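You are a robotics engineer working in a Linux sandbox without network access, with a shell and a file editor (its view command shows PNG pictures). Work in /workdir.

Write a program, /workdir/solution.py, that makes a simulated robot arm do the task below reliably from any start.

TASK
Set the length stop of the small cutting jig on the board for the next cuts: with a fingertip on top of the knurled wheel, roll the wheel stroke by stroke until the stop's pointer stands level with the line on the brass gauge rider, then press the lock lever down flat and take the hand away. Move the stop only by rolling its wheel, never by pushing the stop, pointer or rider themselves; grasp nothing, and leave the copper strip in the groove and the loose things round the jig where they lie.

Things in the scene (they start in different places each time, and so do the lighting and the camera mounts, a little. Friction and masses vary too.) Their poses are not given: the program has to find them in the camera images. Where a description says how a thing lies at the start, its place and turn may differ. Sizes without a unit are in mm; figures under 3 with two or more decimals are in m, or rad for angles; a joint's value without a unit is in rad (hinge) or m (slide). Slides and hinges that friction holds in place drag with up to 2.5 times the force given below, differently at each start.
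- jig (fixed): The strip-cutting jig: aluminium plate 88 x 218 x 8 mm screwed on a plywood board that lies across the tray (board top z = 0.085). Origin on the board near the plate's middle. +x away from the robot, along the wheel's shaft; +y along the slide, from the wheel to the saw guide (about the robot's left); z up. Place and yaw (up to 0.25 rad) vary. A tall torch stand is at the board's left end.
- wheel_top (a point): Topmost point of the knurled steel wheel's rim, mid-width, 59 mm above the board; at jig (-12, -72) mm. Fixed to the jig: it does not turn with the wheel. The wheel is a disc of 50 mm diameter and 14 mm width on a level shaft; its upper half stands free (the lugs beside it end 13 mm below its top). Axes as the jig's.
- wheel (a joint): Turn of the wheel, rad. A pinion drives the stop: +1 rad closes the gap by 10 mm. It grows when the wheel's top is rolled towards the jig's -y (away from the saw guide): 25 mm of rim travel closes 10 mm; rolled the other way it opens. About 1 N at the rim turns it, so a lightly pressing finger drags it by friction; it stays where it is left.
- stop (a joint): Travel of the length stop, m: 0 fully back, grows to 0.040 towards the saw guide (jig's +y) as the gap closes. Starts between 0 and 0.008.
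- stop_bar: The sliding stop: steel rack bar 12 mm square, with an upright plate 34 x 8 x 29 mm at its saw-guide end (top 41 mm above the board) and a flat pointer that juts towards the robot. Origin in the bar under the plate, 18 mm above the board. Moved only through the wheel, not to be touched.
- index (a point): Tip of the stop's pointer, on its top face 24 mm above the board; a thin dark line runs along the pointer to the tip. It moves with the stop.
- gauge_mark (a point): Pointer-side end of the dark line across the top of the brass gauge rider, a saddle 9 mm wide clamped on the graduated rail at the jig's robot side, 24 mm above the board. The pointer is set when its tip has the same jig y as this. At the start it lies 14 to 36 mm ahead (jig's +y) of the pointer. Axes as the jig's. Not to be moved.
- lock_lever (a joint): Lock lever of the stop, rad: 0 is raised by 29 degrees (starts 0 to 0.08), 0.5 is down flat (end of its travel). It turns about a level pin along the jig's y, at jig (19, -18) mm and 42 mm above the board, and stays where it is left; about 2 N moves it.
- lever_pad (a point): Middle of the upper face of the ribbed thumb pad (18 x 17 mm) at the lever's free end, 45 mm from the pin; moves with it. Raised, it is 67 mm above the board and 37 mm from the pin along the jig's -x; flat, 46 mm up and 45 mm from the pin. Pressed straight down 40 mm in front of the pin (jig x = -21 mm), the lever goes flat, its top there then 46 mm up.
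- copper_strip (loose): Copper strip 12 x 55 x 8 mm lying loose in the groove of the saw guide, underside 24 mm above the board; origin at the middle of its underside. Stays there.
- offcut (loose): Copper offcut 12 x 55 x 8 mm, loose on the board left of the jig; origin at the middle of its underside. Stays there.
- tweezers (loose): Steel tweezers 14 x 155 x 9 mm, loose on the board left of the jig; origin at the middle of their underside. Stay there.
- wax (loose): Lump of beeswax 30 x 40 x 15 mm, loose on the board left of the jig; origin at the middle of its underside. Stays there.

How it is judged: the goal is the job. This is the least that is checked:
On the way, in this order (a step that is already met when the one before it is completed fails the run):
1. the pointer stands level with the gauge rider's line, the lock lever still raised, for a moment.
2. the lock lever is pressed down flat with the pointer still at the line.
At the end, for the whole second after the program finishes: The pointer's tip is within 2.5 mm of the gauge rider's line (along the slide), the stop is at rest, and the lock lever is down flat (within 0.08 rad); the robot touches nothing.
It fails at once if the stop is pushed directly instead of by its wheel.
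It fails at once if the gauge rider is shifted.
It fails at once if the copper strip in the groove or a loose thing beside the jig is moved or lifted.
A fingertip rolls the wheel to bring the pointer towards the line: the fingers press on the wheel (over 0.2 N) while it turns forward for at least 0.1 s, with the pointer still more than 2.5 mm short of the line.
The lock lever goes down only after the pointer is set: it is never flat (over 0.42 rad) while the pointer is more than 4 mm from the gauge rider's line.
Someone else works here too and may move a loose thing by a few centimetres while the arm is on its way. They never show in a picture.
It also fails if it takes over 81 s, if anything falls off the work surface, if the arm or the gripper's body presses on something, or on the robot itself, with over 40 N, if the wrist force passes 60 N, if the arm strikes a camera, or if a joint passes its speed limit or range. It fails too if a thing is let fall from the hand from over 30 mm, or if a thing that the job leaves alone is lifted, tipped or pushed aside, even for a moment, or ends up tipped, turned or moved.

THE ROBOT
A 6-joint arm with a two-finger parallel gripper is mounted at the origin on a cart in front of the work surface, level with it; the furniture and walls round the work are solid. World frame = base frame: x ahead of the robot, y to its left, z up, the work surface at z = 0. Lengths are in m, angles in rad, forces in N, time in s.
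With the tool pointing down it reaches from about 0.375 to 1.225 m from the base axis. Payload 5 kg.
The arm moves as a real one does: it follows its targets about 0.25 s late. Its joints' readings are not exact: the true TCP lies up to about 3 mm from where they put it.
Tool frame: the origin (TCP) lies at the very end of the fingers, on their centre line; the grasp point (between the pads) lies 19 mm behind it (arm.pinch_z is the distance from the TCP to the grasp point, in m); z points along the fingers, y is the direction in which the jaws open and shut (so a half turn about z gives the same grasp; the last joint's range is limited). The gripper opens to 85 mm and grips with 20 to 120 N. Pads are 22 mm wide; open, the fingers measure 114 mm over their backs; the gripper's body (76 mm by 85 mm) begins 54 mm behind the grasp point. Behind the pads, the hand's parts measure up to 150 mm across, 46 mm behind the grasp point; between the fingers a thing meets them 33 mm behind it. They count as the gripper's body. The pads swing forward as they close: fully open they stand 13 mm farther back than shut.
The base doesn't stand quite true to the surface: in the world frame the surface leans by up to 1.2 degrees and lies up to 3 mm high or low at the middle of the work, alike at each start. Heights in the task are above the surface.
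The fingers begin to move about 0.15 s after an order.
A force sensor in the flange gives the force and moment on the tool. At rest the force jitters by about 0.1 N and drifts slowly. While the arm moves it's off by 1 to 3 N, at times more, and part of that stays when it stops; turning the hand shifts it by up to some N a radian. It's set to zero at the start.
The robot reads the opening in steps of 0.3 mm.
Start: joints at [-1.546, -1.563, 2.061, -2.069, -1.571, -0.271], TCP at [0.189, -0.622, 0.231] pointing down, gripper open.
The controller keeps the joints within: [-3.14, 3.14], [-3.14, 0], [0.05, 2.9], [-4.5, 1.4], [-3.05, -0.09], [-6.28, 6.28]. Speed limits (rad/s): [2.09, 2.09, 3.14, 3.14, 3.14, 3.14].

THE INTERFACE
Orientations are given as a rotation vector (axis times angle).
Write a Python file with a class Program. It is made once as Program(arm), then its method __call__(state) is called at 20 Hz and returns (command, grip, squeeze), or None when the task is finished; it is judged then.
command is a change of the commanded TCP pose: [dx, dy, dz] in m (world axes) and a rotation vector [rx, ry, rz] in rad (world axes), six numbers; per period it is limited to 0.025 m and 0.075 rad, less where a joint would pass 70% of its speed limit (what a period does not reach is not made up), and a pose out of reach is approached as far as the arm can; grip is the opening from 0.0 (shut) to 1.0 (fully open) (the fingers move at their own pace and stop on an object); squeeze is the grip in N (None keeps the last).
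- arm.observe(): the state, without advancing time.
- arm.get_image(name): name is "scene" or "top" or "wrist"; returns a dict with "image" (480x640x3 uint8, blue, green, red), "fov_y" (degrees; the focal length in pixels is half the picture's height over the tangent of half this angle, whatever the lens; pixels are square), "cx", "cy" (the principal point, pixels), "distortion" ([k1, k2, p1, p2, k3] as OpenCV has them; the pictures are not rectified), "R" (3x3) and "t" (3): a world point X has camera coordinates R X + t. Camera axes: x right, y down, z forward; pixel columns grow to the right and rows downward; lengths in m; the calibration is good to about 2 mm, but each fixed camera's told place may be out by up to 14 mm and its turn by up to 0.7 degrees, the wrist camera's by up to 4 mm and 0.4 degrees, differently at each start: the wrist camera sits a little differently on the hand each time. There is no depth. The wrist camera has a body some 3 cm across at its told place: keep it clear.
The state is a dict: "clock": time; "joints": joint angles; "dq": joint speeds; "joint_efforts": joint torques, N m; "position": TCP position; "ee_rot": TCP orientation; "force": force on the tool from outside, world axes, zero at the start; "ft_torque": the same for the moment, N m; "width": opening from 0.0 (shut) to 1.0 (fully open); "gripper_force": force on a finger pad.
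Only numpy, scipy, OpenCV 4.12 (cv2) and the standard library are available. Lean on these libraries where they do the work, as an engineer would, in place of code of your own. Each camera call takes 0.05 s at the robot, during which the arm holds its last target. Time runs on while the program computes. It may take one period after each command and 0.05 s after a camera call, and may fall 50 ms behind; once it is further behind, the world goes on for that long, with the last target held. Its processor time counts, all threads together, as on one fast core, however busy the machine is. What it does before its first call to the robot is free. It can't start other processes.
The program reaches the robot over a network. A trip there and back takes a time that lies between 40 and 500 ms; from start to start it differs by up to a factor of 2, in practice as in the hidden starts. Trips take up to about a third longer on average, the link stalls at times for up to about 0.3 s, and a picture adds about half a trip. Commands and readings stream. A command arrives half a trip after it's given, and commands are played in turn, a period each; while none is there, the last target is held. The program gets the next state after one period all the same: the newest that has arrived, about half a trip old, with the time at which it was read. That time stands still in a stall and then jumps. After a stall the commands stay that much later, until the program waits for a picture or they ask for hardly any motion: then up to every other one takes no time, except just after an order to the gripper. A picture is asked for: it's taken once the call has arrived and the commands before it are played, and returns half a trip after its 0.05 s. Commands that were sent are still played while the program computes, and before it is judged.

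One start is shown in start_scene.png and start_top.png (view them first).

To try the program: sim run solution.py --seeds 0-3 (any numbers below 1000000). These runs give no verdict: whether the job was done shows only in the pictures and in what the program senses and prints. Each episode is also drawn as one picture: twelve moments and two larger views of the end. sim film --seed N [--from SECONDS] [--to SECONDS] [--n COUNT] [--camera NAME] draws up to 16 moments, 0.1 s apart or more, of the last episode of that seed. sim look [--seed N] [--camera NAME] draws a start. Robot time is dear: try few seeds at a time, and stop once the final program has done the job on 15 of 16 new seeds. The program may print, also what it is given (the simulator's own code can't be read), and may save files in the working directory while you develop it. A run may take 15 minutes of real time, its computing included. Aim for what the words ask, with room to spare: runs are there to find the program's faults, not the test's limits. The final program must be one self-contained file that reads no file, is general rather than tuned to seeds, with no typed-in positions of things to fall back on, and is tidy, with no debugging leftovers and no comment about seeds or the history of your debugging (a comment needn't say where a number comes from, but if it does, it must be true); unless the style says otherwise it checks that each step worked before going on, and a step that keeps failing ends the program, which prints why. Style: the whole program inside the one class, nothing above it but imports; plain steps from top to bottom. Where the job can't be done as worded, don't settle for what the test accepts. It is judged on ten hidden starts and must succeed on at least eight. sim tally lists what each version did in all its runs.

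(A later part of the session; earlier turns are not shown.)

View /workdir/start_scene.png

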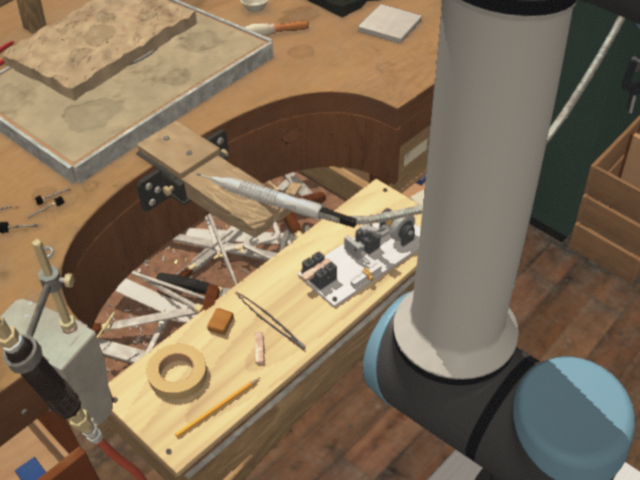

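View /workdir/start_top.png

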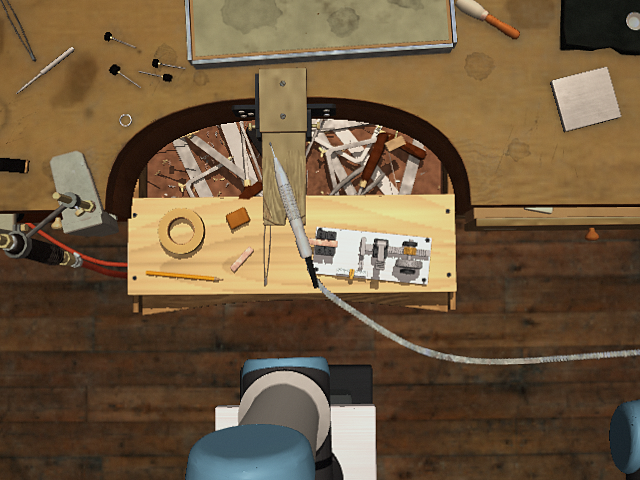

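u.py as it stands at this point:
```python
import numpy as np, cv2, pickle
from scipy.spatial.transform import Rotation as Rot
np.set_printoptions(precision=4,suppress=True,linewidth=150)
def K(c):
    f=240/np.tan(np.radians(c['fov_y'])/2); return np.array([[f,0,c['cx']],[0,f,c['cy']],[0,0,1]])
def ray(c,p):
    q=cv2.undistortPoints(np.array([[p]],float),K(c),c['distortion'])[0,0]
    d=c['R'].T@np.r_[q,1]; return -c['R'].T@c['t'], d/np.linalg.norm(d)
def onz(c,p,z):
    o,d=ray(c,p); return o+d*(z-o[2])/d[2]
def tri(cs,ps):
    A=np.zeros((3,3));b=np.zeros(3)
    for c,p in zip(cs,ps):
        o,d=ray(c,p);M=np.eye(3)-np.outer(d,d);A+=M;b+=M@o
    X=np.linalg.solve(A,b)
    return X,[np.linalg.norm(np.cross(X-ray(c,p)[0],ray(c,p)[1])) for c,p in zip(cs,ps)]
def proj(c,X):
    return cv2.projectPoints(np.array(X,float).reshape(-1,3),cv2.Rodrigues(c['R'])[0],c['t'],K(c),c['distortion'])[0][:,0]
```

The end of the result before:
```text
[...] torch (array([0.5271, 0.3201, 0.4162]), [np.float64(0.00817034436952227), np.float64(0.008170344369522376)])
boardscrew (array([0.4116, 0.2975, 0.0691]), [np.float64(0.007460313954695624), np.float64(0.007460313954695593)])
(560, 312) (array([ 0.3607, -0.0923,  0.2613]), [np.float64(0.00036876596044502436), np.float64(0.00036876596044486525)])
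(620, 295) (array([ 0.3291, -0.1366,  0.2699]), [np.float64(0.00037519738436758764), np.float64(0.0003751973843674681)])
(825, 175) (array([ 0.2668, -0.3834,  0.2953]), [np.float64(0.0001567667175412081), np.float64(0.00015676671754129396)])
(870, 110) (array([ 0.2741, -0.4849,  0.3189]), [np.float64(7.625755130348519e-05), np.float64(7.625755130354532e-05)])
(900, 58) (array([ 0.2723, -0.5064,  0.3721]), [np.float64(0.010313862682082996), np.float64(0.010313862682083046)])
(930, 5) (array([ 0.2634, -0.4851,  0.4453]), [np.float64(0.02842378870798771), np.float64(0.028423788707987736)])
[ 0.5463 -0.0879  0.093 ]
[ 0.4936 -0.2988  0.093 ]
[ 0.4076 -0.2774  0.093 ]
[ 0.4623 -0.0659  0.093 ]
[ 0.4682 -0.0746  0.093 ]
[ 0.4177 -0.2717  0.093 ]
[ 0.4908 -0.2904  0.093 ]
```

```bash
cd /workdir; ls pics; sim film --seed 0 --n 2; sim look --seed 0 --camera xx
```

```text
look_1.png
look_2.png
look_3.png
look_4.png
look_5.png
look_6.png
picture: /workdir/pics/part_0_0.png
refused: cameras: scene, top, wrist
```

View /workdir/pics/part_0_0.png

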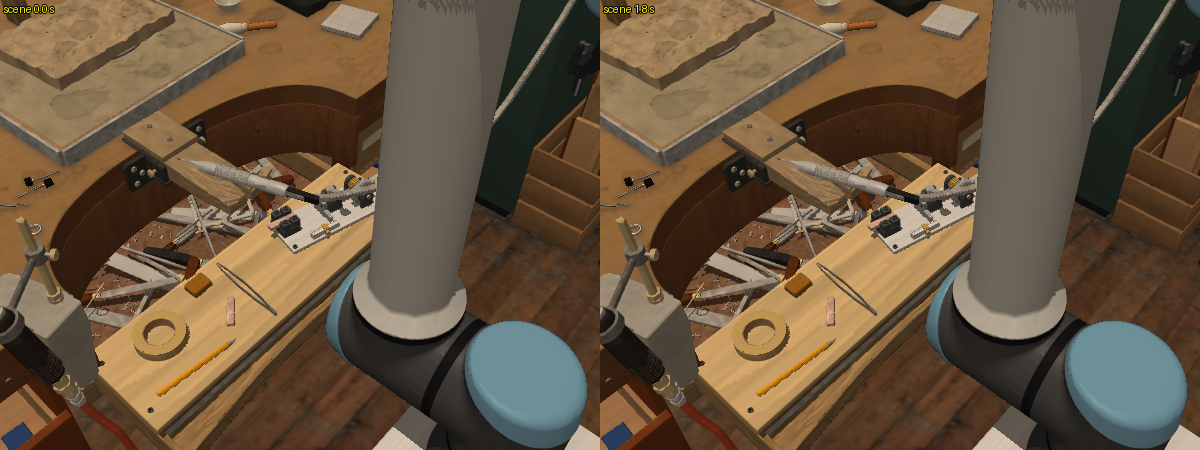

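```bash
cd /workdir; cat > p1.py <<'E'
import numpy as np, pickle, time, cv2
from scipy.spatial.transform import Rotation as Rot
class Program:
    def __init__(s, arm):
        s.arm=arm; s.g=s.run(); s.log=[]; s.ims=[]
    def __call__(s, st):
        s.st=st; s.log.append(st)
        c=next(s.g,None)
        return None if c is None else (c,0.0,20)
    def proj(s,c,X):
        f=240/np.tan(np.radians(c['fov_y'])/2);K=np.array([[f,0,c['cx']],[0,f,c['cy']],[0,0,1]])
        return cv2.projectPoints(np.array(X,float).reshape(-1,3),cv2.Rodrigues(c['R'])[0],c['t'],K,c['distortion'])[0][:,0]
    def coarse(s,c):
        xs=np.arange(.25,.75,.003); ys=np.arange(-.45,.45,.003)
        X,Y=np.meshgrid(xs,ys,indexing='ij')
        uv=s.proj(c,np.stack([X,Y,X*0+.093],-1)).reshape(*X.shape,2).astype('f4')
        im=cv2.remap(c['image'],uv,None,cv2.INTER_LINEAR)
        hsv=cv2.cvtColor(im,cv2.COLOR_BGR2HSV)
        grey=(hsv[...,1]<45).astype('f4')
        a,b=np.meshgrid(*[np.arange(-45,46)*.003]*2,indexing='ij')
        best=[]
        for yaw in np.arange(-.32,.33,.02):
            u=abs(a*np.cos(yaw)+b*np.sin(yaw));v=abs(-a*np.sin(yaw)+b*np.cos(yaw))
            i=(u<.044)&(v<.109);o=(u<.054)&(v<.119)&~i
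            r=cv2.filter2D(grey,-1,(i/i.sum()-o/o.sum()).astype('f4'))
            k=np.unravel_index(r.argmax(),r.shape);best.append((r[k],xs[k[0]],ys[k[1]],yaw))
        return max(best)
    def move(s,p,yaw,v=.3,w=1.0):
        R=Rot.from_euler('z',yaw)*Rot.from_euler('x',np.pi)
        d=np.array(p)-s.p; r=(R*s.R.inv()).as_rotvec()
        n=int(max(np.linalg.norm(d)/v,np.linalg.norm(r)/w,.2)*1.5*20)+1
        t=np.linspace(0,1,n+1); k=np.diff(3*t*t-2*t**3)
        for f in k: yield np.r_[d,r]*f
        s.p=np.array(p,float);s.R=R
    def wait(s,t):
        for _ in range(int(t*20)): yield np.zeros(6)
    def shot(s,n='wrist'):
        yield from s.wait(.8)
        c=s.arm.get_image(n); c['st']=s.arm.observe(); s.ims.append(c); print(c['st']['clock'],c['st']['position']-s.p,c['st']['force'],c['st']['joints'])
    def run(s):
        s.p=s.st['position'].copy(); s.R=Rot.from_rotvec(s.st['ee_rot'])
        c=s.arm.get_image('top'); s.ims.append(c)
        sc,x,y,yaw=s.coarse(c); print(sc,x,y,yaw)
        J=lambda a,b,z: np.array([x+a*np.cos(yaw)-b*np.sin(yaw),y+a*np.sin(yaw)+b*np.cos(yaw),.085+z])
        yield from s.move([.15,-.52,.45],-1.27)
        yield from s.move([.26,-.33,.45],-.7)
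        yield from s.move(J(-.012,-.04,.33),yaw)
        yield from s.shot()
        yield from s.move(J(-.012,-.04,.13),yaw)
        yield from s.shot()
        yield from s.move(J(-.012,-.06,.13),yaw+np.pi/2)
        yield from s.shot()
        yield from s.move(J(-.012,-.06,.09),yaw+np.pi/2)
        yield from s.shot()
        yield from s.shot('scene')
        pickle.dump((s.ims,s.log,(x,y,yaw)),open('/workdir/d/p1_%.0f_%.0f.pkl'%(x*1e3,-y*1e3),'wb'))
E
sim run p1.py --seeds 1-2; ls d pics
```

```text
seed 1: ran (13.9 s, 0.06 s of it while the program computed)
  peaks (forces smoothed over 0.04 s; joint_speed as a share of its limit): {'wrist_N': 1.0, 'joint_speed': 0.31}
  printed:
    0.90145475 0.4540000000000002 -0.16199999999999976 0.22000000000000047
    4.8917 [-5.27563854e-05 -1.34764464e-05  1.01717094e-06] [ 0.84744045  6.63933723 -0.07187911] [-0.7835071  -1.94821578  2.02868101 -1.65118507 -1.57083053 -1.0033408 ]
    6.9167 [-1.02306312e-05 -9.87068977e-06  5.08210566e-05] [1.41315496 6.99115063 0.24015048] [-0.78345206 -1.83695622  2.32434032 -2.05813273 -1.57080615 -1.00342704]
    10.275 [-1.84537472e-05  1.60341072e-05 -2.93817253e-05] [-5.59284389  8.48623908 -0.04976639] [-0.80592998 -1.81133749  2.30669787 -2.06610264 -1.57075689 -2.59664404]
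    11.5917 [-3.55184180e-05  2.52048845e-05  1.06680790e-05] [-5.23752583  7.76939419  0.14139031] [-0.80593502 -1.76492995  2.3545736  -2.16034672 -1.57076915 -2.59674286]
    12.5667 [-1.50359764e-05 -9.41322185e-06  6.77095508e-06] [-5.08160001  7.82682662  0.15276488] [-0.80594125 -1.76489261  2.35457931 -2.16049077 -1.57079063 -2.59673024]
seed 2: ran (13.88 s, 0.05 s of it while the program computed)
  peaks (forces smoothed over 0.04 s; joint_speed as a share of its limit): {'wrist_N': 0.99, 'joint_speed': 0.32}
  printed:
    0.8583912 0.4840000000000002 -0.15899999999999975 -0.1999999999999999
    4.9333 [-4.62664645e-05 -2.02033001e-05  2.75479696e-05] [0.41972143 1.60720709 0.55503232] [-0.75183444 -1.9308681   2.0180468  -1.65801088 -1.57071769 -0.55179168]
    6.9333 [1.02328693e-05 1.07775792e-05 1.02190641e-04] [-0.14919081  1.43538831  0.28699749] [-0.7516886  -1.81815107  2.31127024 -2.06397656 -1.57074441 -0.55177211]
    10.3 [-3.99679569e-05 -1.82320034e-05  2.26095310e-06] [-2.53117633  2.22857088 -0.12587641] [-0.78723224 -1.80907757  2.30501395 -2.06661579 -1.57078018 -2.15792828]
    11.6 [-1.81709243e-05 -3.27208554e-05  8.36460097e-05] [-2.67667448  1.88942674  0.54199729] [-0.78725375 -1.76272485  2.35277381 -2.16080203 -1.57072676 -2.15806163]
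    12.5583 [-1.95459314e-05 -2.83360060e-06  7.79826968e-06] [-2.60088068  1.89108208  0.57988238] [-0.78721197 -1.76264474  2.35286607 -2.16094573 -1.57072617 -2.15802637]
seed 1 drawn, picture: /workdir/pics/film_3_1.png
seed 2 drawn, picture: /workdir/pics/film_3_2.png
2 run
d:
p0.pkl
p1_454_162.pkl
p1_484_159.pkl

pics:
film_3_1.png
film_3_2.png
look_1.png
look_2.png
look_3.png
look_4.png
look_5.png
look_6.png
part_0_0.png
```

```bash
cd /workdir; python3 -c "
from u import *
for k,f in enumerate(['d/p1_454_162.pkl','d/p1_484_159.pkl']):
    ims=pickle.load(open(f,'rb'))[0]
    i=[c['image'] for c in ims]
    cv2.imwrite(f'm{k}.png',np.vstack([np.hstack(i[1:3]),np.hstack(i[3:5]),np.hstack([i[5],i[0]])]))
"
```

View /workdir/m0.png

View /workdir/m1.png

View /workdir/pics/film_3_1.png

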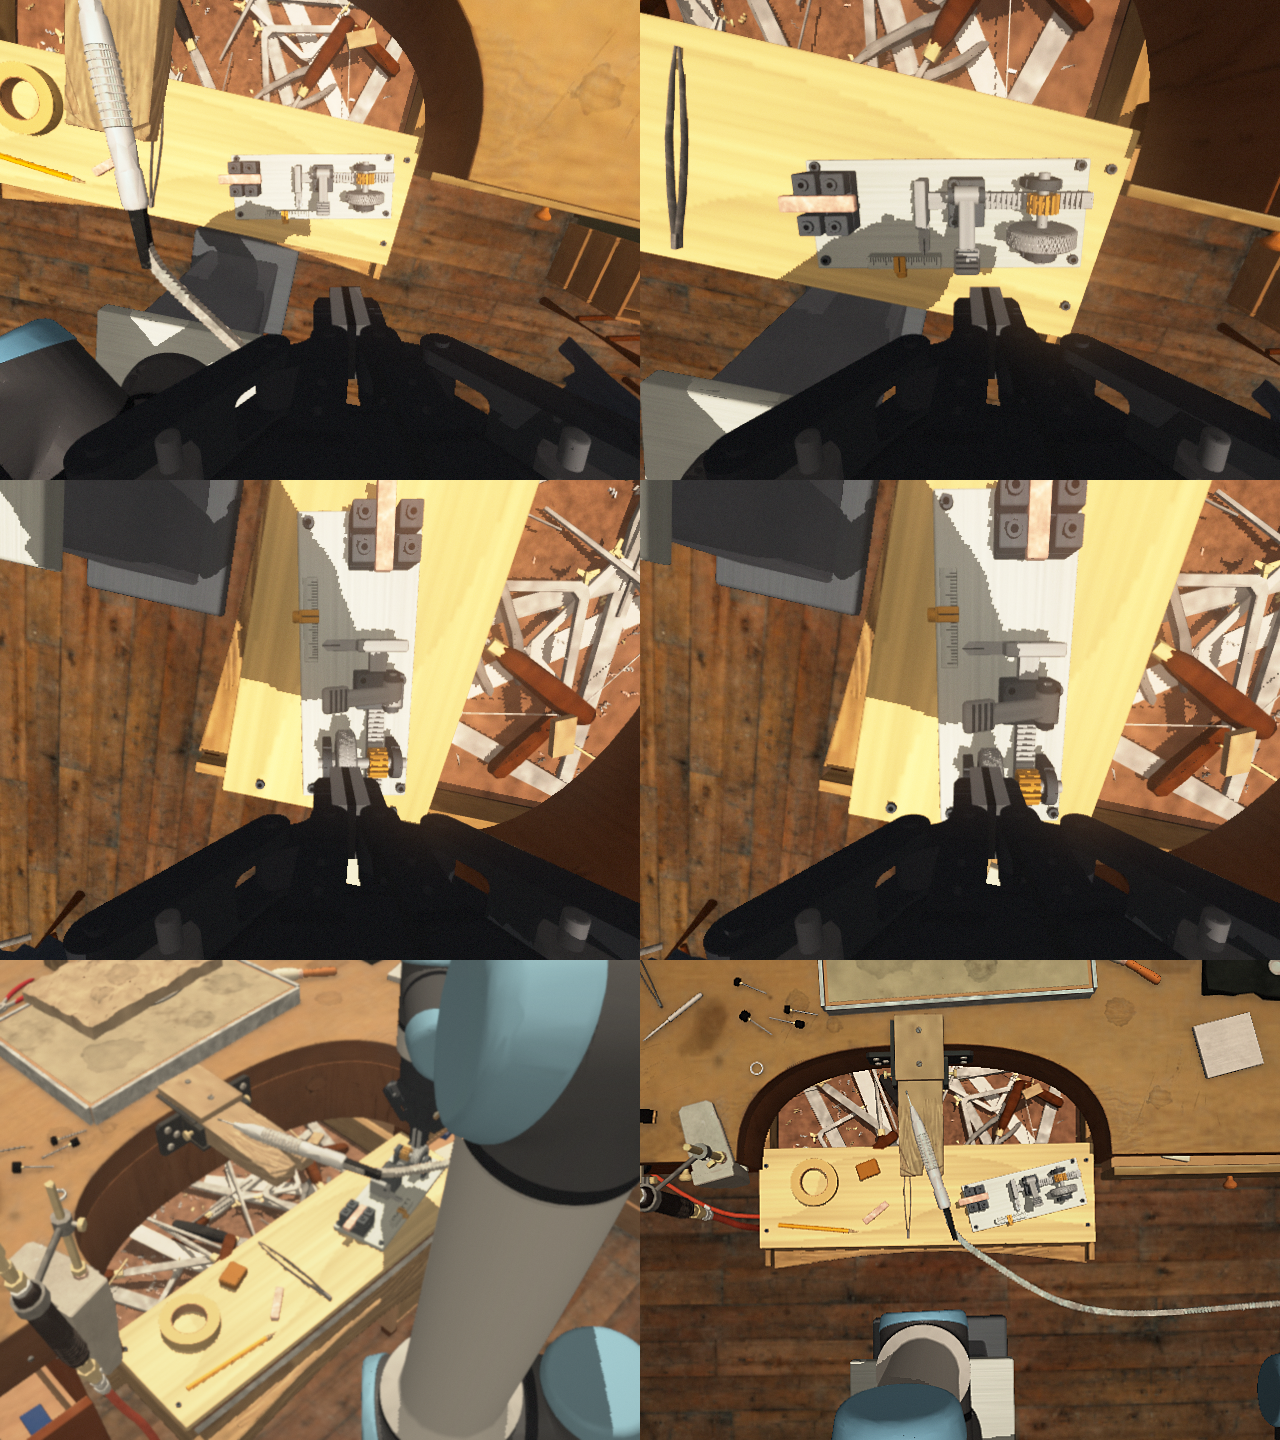

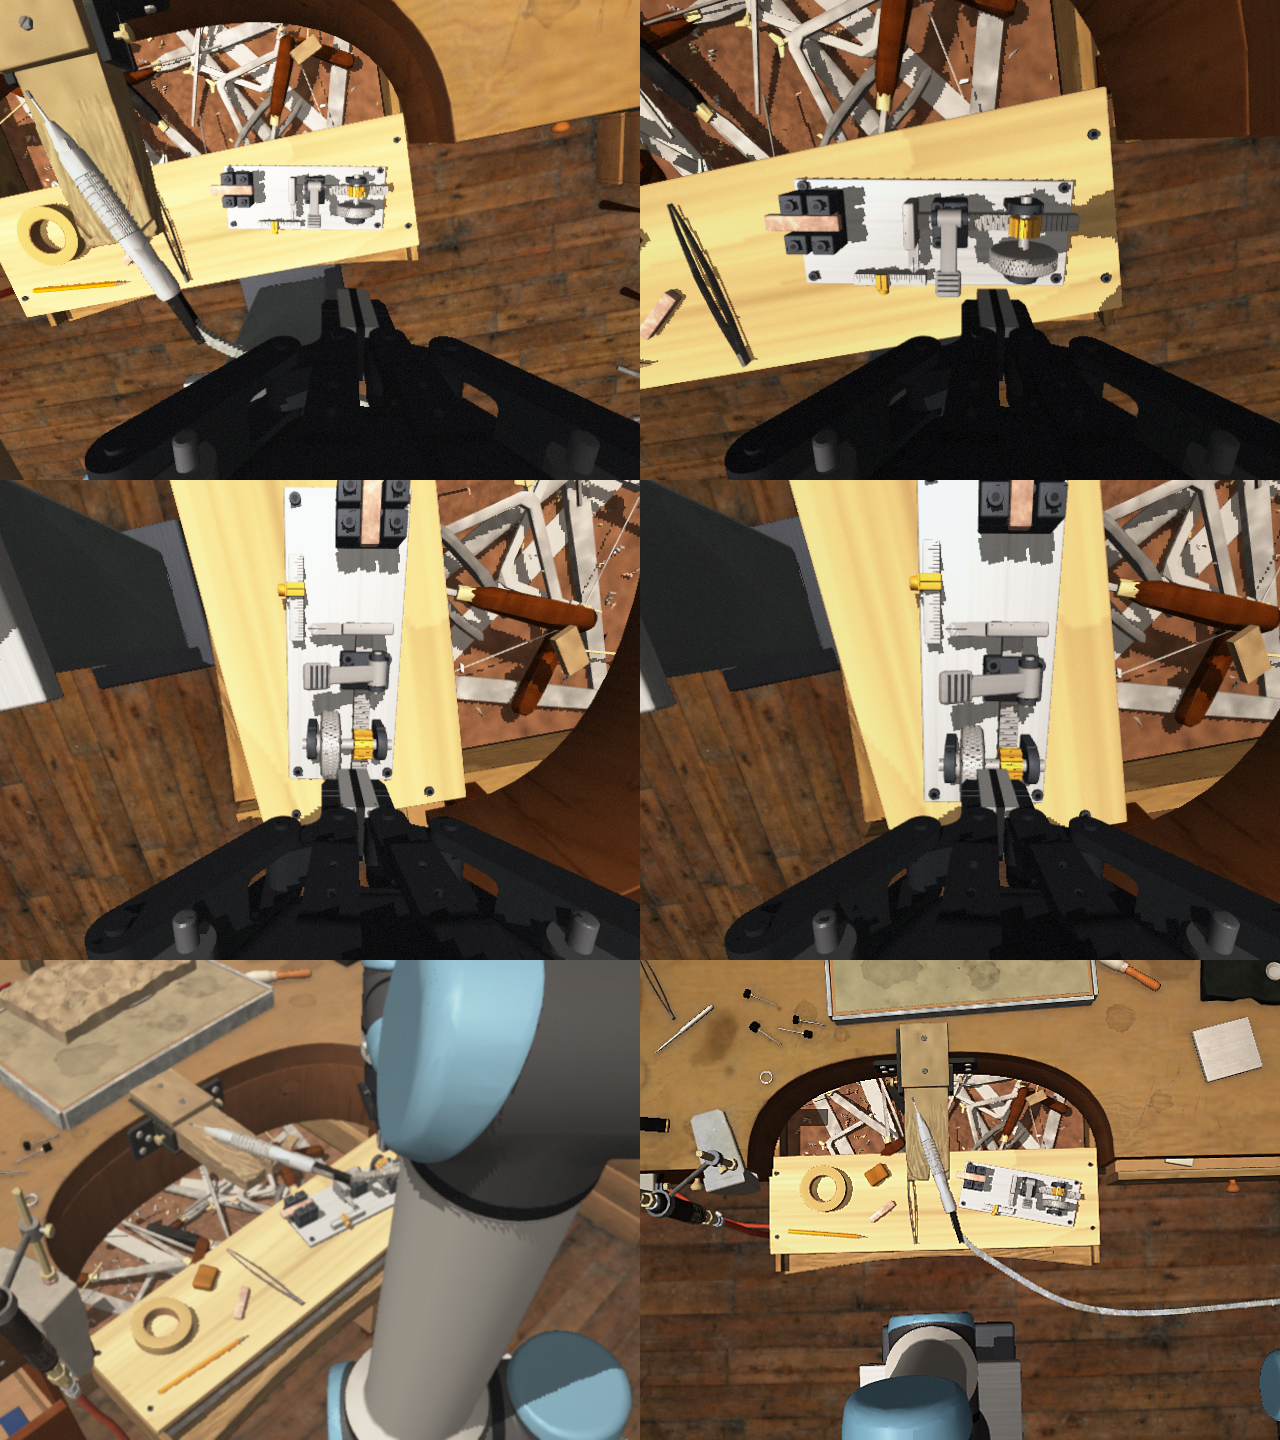

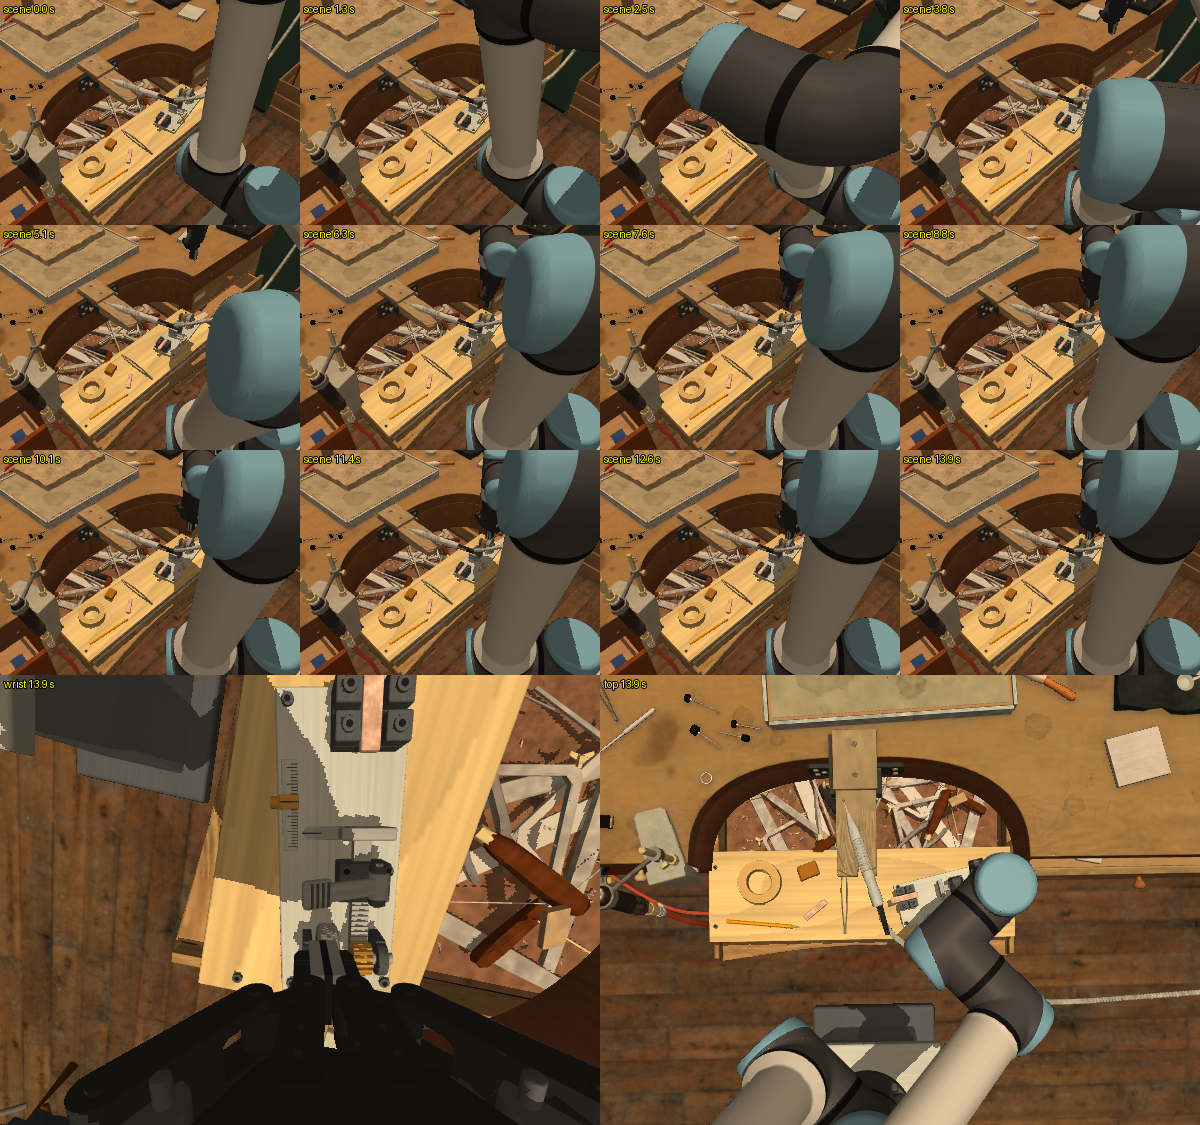

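```bash
cd /workdir; python3 -c "
from u import *
a=pickle.load(open('d/p1_454_162.pkl','rb'))[0];b=pickle.load(open('d/p1_484_159.pkl','rb'))[0]
z=lambda i:cv2.resize(i,None,fx=5,fy=5,interpolation=cv2.INTER_CUBIC)
cv2.imwrite('m.png',np.vstack([np.hstack([z(a[4]['image'][80:220,270:440]),z(b[4]['image'][50:190,260:430])]),np.hstack([z(a[2]['image'][160:300,190:360]),z(b[2]['image'][170:310,180:350])])]))
"
```

View /workdir/m.png

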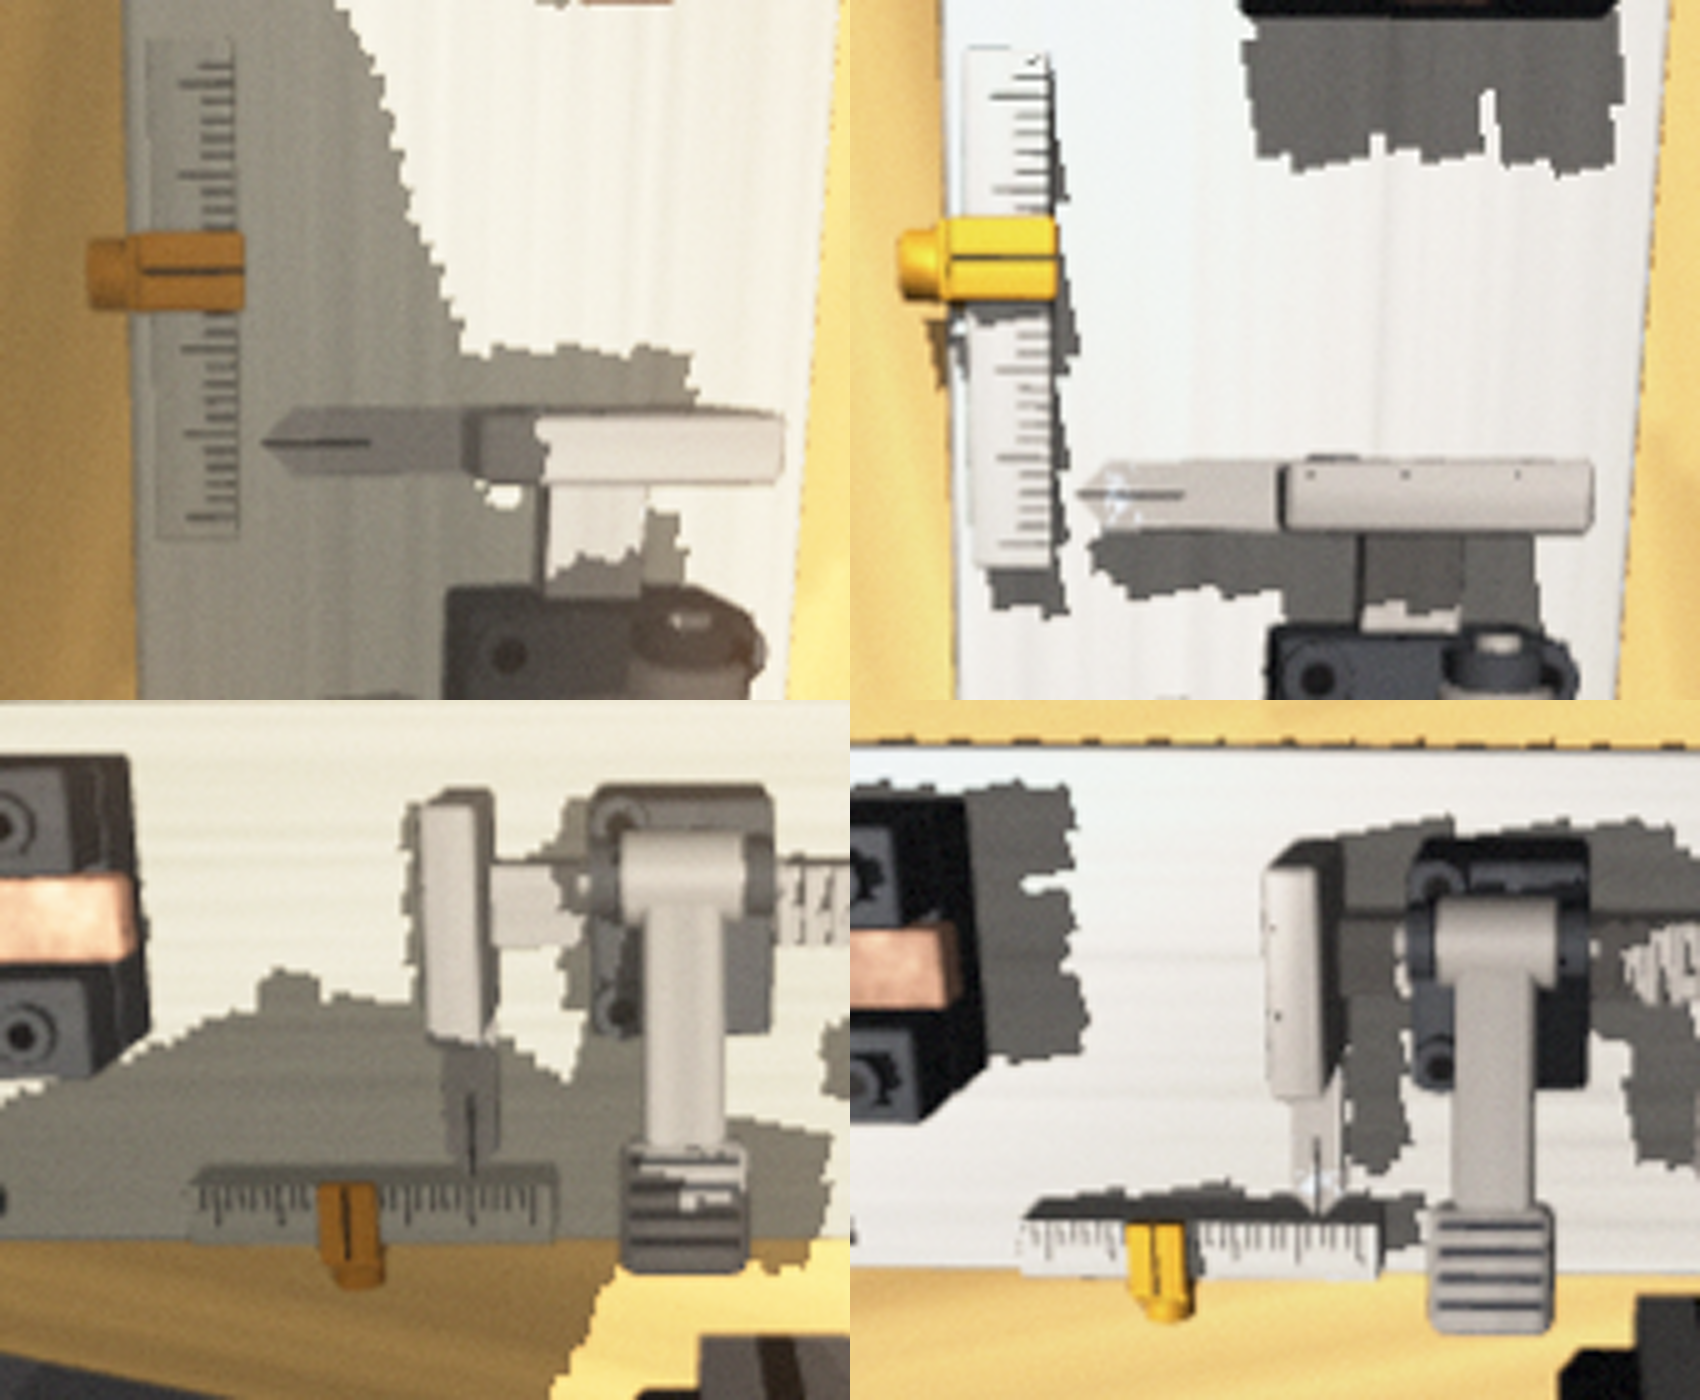

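```bash
cd /workdir; cat > v.py <<'E'
from u import *
from scipy.optimize import least_squares
from scipy.ndimage import gaussian_filter1d
def sample(c,X):
    uv=proj(c,X).reshape(*X.shape[:-1],2).astype('f4')
    return cv2.remap(c['image'].astype('f4'),uv,None,cv2.INTER_LINEAR),uv
def sat(im): return 1-im.min(-1)/(im.max(-1)+1)
def W(j,P): return Rot.from_rotvec(j[3:6]).apply(P.reshape(-1,3)).reshape(P.shape)+j[:3]
def fix(c,e):
    D=Rot.from_rotvec(e[3:]).as_matrix(); return dict(c,R=D@c['R'],t=D@c['t']+e[:3])
def coarse(c):
    xs=np.arange(.25,.75,.003); ys=np.arange(-.45,.45,.003)
    X,Y=np.meshgrid(xs,ys,indexing='ij')
    im,_=sample(c,np.stack([X,Y,X*0+.093],-1))
    grey=np.clip((.35-sat(im))/.2,0,1)*(im.max(-1)>5)
    a,b=np.meshgrid(*[np.arange(-45,46)*.003]*2,indexing='ij')
    best=[]
    for yaw in np.arange(-.32,.33,.02):
        u=abs(a*np.cos(yaw)+b*np.sin(yaw));v=abs(-a*np.sin(yaw)+b*np.cos(yaw))
        i=(u<.044)&(v<.109);o=(u<.054)&(v<.119)&~i
        r=cv2.filter2D(grey,-1,(i/i.sum()-o/o.sum()).astype('f4'))
        k=np.unravel_index(r.argmax(),r.shape);best.append((r[k],xs[k[0]],ys[k[1]],yaw))
    return max(best)
def edges(c,j,reach):
    P=[];N=[]
    for s in (-1,1):
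        for y in np.linspace(-.104,.104,40): P.append((s*.044,y,.008));N.append((s,0,0))
        for x in np.linspace(-.04,.04,24): P.append((x,s*.109,.008));N.append((0,s,0))
    P=np.array(P);N=np.array(N,float)
    d=np.arange(-reach,reach,.00025)
    im,uv=sample(c,W(j,P[:,None]+N[:,None]*d[:,None]))
    s=sat(im); g=gaussian_filter1d(s,3,axis=1,order=1); k=g.argmax(1); r=np.arange(len(k))
    ok=(g[r,k]>.015)&(im.max(-1)[:,-1]>60)&(uv>1).all((1,2))&(uv<[638,478]).all((1,2))
    return P[ok],N[ok],uv[r,k][ok]
def fit(cs,j,e,reach):
    E=[edges(fix(c,e),j,reach) for c in cs]
    def res(x):
        out=[]
        for c,(P,N,uv) in zip(cs,E):
            c=fix(c,x[6:]); a=proj(c,W(x,P)); t=proj(c,W(x,P+np.cross(N,[0,0,.001])))-a
            t/=np.linalg.norm(t,axis=1)[:,None]; d=uv-a
            out.append(d[:,0]*t[:,1]-d[:,1]*t[:,0])
        return np.concatenate(out)
    def full(x):
        r=res(x)
        return np.r_[np.arcsinh(r*2)/2,(x[2]-.085)/.003,x[3:5]/.015,x[6:9]/.003,x[9:]/.005]
    x=least_squares(full,np.r_[j,e],x_scale=.001,loss='soft_l1').x
    r=res(x)
    return x[:6],x[6:],(abs(r)<1).sum(),len(r),np.median(abs(r))
if __name__=='__main__':
  rows=[]
  for f in ['d/p1_454_162.pkl','d/p1_484_159.pkl']:
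    ims=pickle.load(open(f,'rb'))[0]
    for c in ims[:5]: print(np.array(coarse(c)))
    _,x,y,yaw=coarse(ims[2]); j=np.array([x,y,.085,0,0,yaw]);e=np.zeros(6)
    for cs,reach in [(ims[2:3],.008),(ims[2:3],.004),(ims[2:4],.01),(ims[2:4],.004),(ims[1:5],.004),(ims[1:5],.003)]:
        j,e,*q=fit(cs,j,e,reach);print(j,e,q)
    row=[]
    for c,z in [(ims[2],.024),(ims[4],.024),(ims[2],.034),(ims[3],.059),(ims[2],.059)]:
        X,Y=np.meshgrid(np.arange(-.06,.06,1/3000),np.arange(.12,-.12,-1/3000))
        im=sample(fix(c,e),W(j,np.stack([X,Y,X*0+z],-1)))[0].astype('u1')
        pt=lambda x,y:(int((x+60)*3),int((120-y)*3))
        for p in [(-12,-72),(19,-18),(0,0),(-30,0),(-30,50)]: cv2.drawMarker(im,pt(*p),(0,0,255),0,14)
        row.append(im)
    rows.append(np.hstack(row))
  cv2.imwrite('m.png',np.vstack(rows))
E
python3 v.py
```

View /workdir/m.png

```text
[ 0.9151  0.454  -0.162   0.22  ]
[ 0.7638  0.463  -0.18    0.22  ]
[ 0.77   0.463 -0.18   0.22 ]
[ 0.7134  0.463  -0.183   0.22  ]
[ 0.6671  0.463  -0.183   0.22  ]
[ 0.4619 -0.1788  0.085   0.0029 -0.0014  0.2246] [-0.     -0.      0.      0.0002 -0.0003 -0.0001] [np.int64(102), 112, np.float64(0.1596773835672111)]
[ 0.4618 -0.1788  0.085   0.0023 -0.0015  0.2245] [-0.     -0.      0.      0.0002 -0.0002 -0.0001] [np.int64(105), 105, np.float64(0.02800036544181183)]
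[ 0.4642 -0.1804  0.0849 -0.0038 -0.0015  0.2255] [-0.0014  0.0014  0.0004 -0.0016 -0.0031 -0.0004] [np.int64(197), 218, np.float64(0.10065281210148962)]
[ 0.4642 -0.1804  0.0849 -0.0044 -0.0003  0.2257] [-0.0014  0.0014  0.0005 -0.0016 -0.0032 -0.0005] [np.int64(199), 203, np.float64(0.05798418260215294)]
[ 0.4642 -0.1804  0.0849 -0.0053 -0.0011  0.2257] [-0.0013  0.0016  0.0005 -0.0007 -0.0036 -0.0005] [np.int64(391), 405, np.float64(0.13231147493820825)]
[ 0.4642 -0.1804  0.0849 -0.0064 -0.0022  0.2258] [-0.0013  0.0016  0.0005 -0.0007 -0.0036 -0.0005] [np.int64(395), 406, np.float64(0.15842869261617296)]
[ 0.8277  0.484  -0.159  -0.2   ]
[ 0.8227  0.472  -0.162  -0.2   ]
[ 0.7826  0.472  -0.162  -0.2   ]
[ 0.7981  0.475  -0.165  -0.2   ]
[ 0.8121  0.475  -0.168  -0.2   ]
[ 0.4717 -0.1625  0.0846 -0.0032 -0.0009 -0.2087] [-0.     -0.0001  0.0004  0.0002  0.0003  0.0001] [np.int64(88), 103, np.float64(0.1377000427882701)]
[ 0.4717 -0.1625  0.0845 -0.003  -0.0003 -0.2089] [-0.     -0.0001  0.0005  0.0001  0.0003  0.0001] [np.int64(94), 104, np.float64(0.04238110696714181)]
[ 0.4749 -0.1616  0.0843 -0.0026  0.0018 -0.2089] [ 0.0017  0.002   0.0013 -0.0027 -0.0001 -0.0002] [np.int64(175), 194, np.float64(0.17594180246214763)]
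[ 0.4748 -0.1616  0.0843 -0.0026  0.001  -0.2089] [ 0.0017  0.002   0.0012 -0.0027 -0.0001 -0.0001] [np.int64(183), 193, np.float64(0.06561539164459315)]
[ 0.4749 -0.1617  0.0843 -0.0027  0.0025 -0.2084] [ 0.0012  0.0025  0.0014 -0.001   0.0013  0.0003] [np.int64(372), 382, np.float64(0.13011011674742923)]
[ 0.4748 -0.1616  0.0843 -0.0032  0.0032 -0.2085] [ 0.0014  0.0024  0.0013 -0.0009  0.001   0.0002] [np.int64(384), 395, np.float64(0.12202236522800378)]
```

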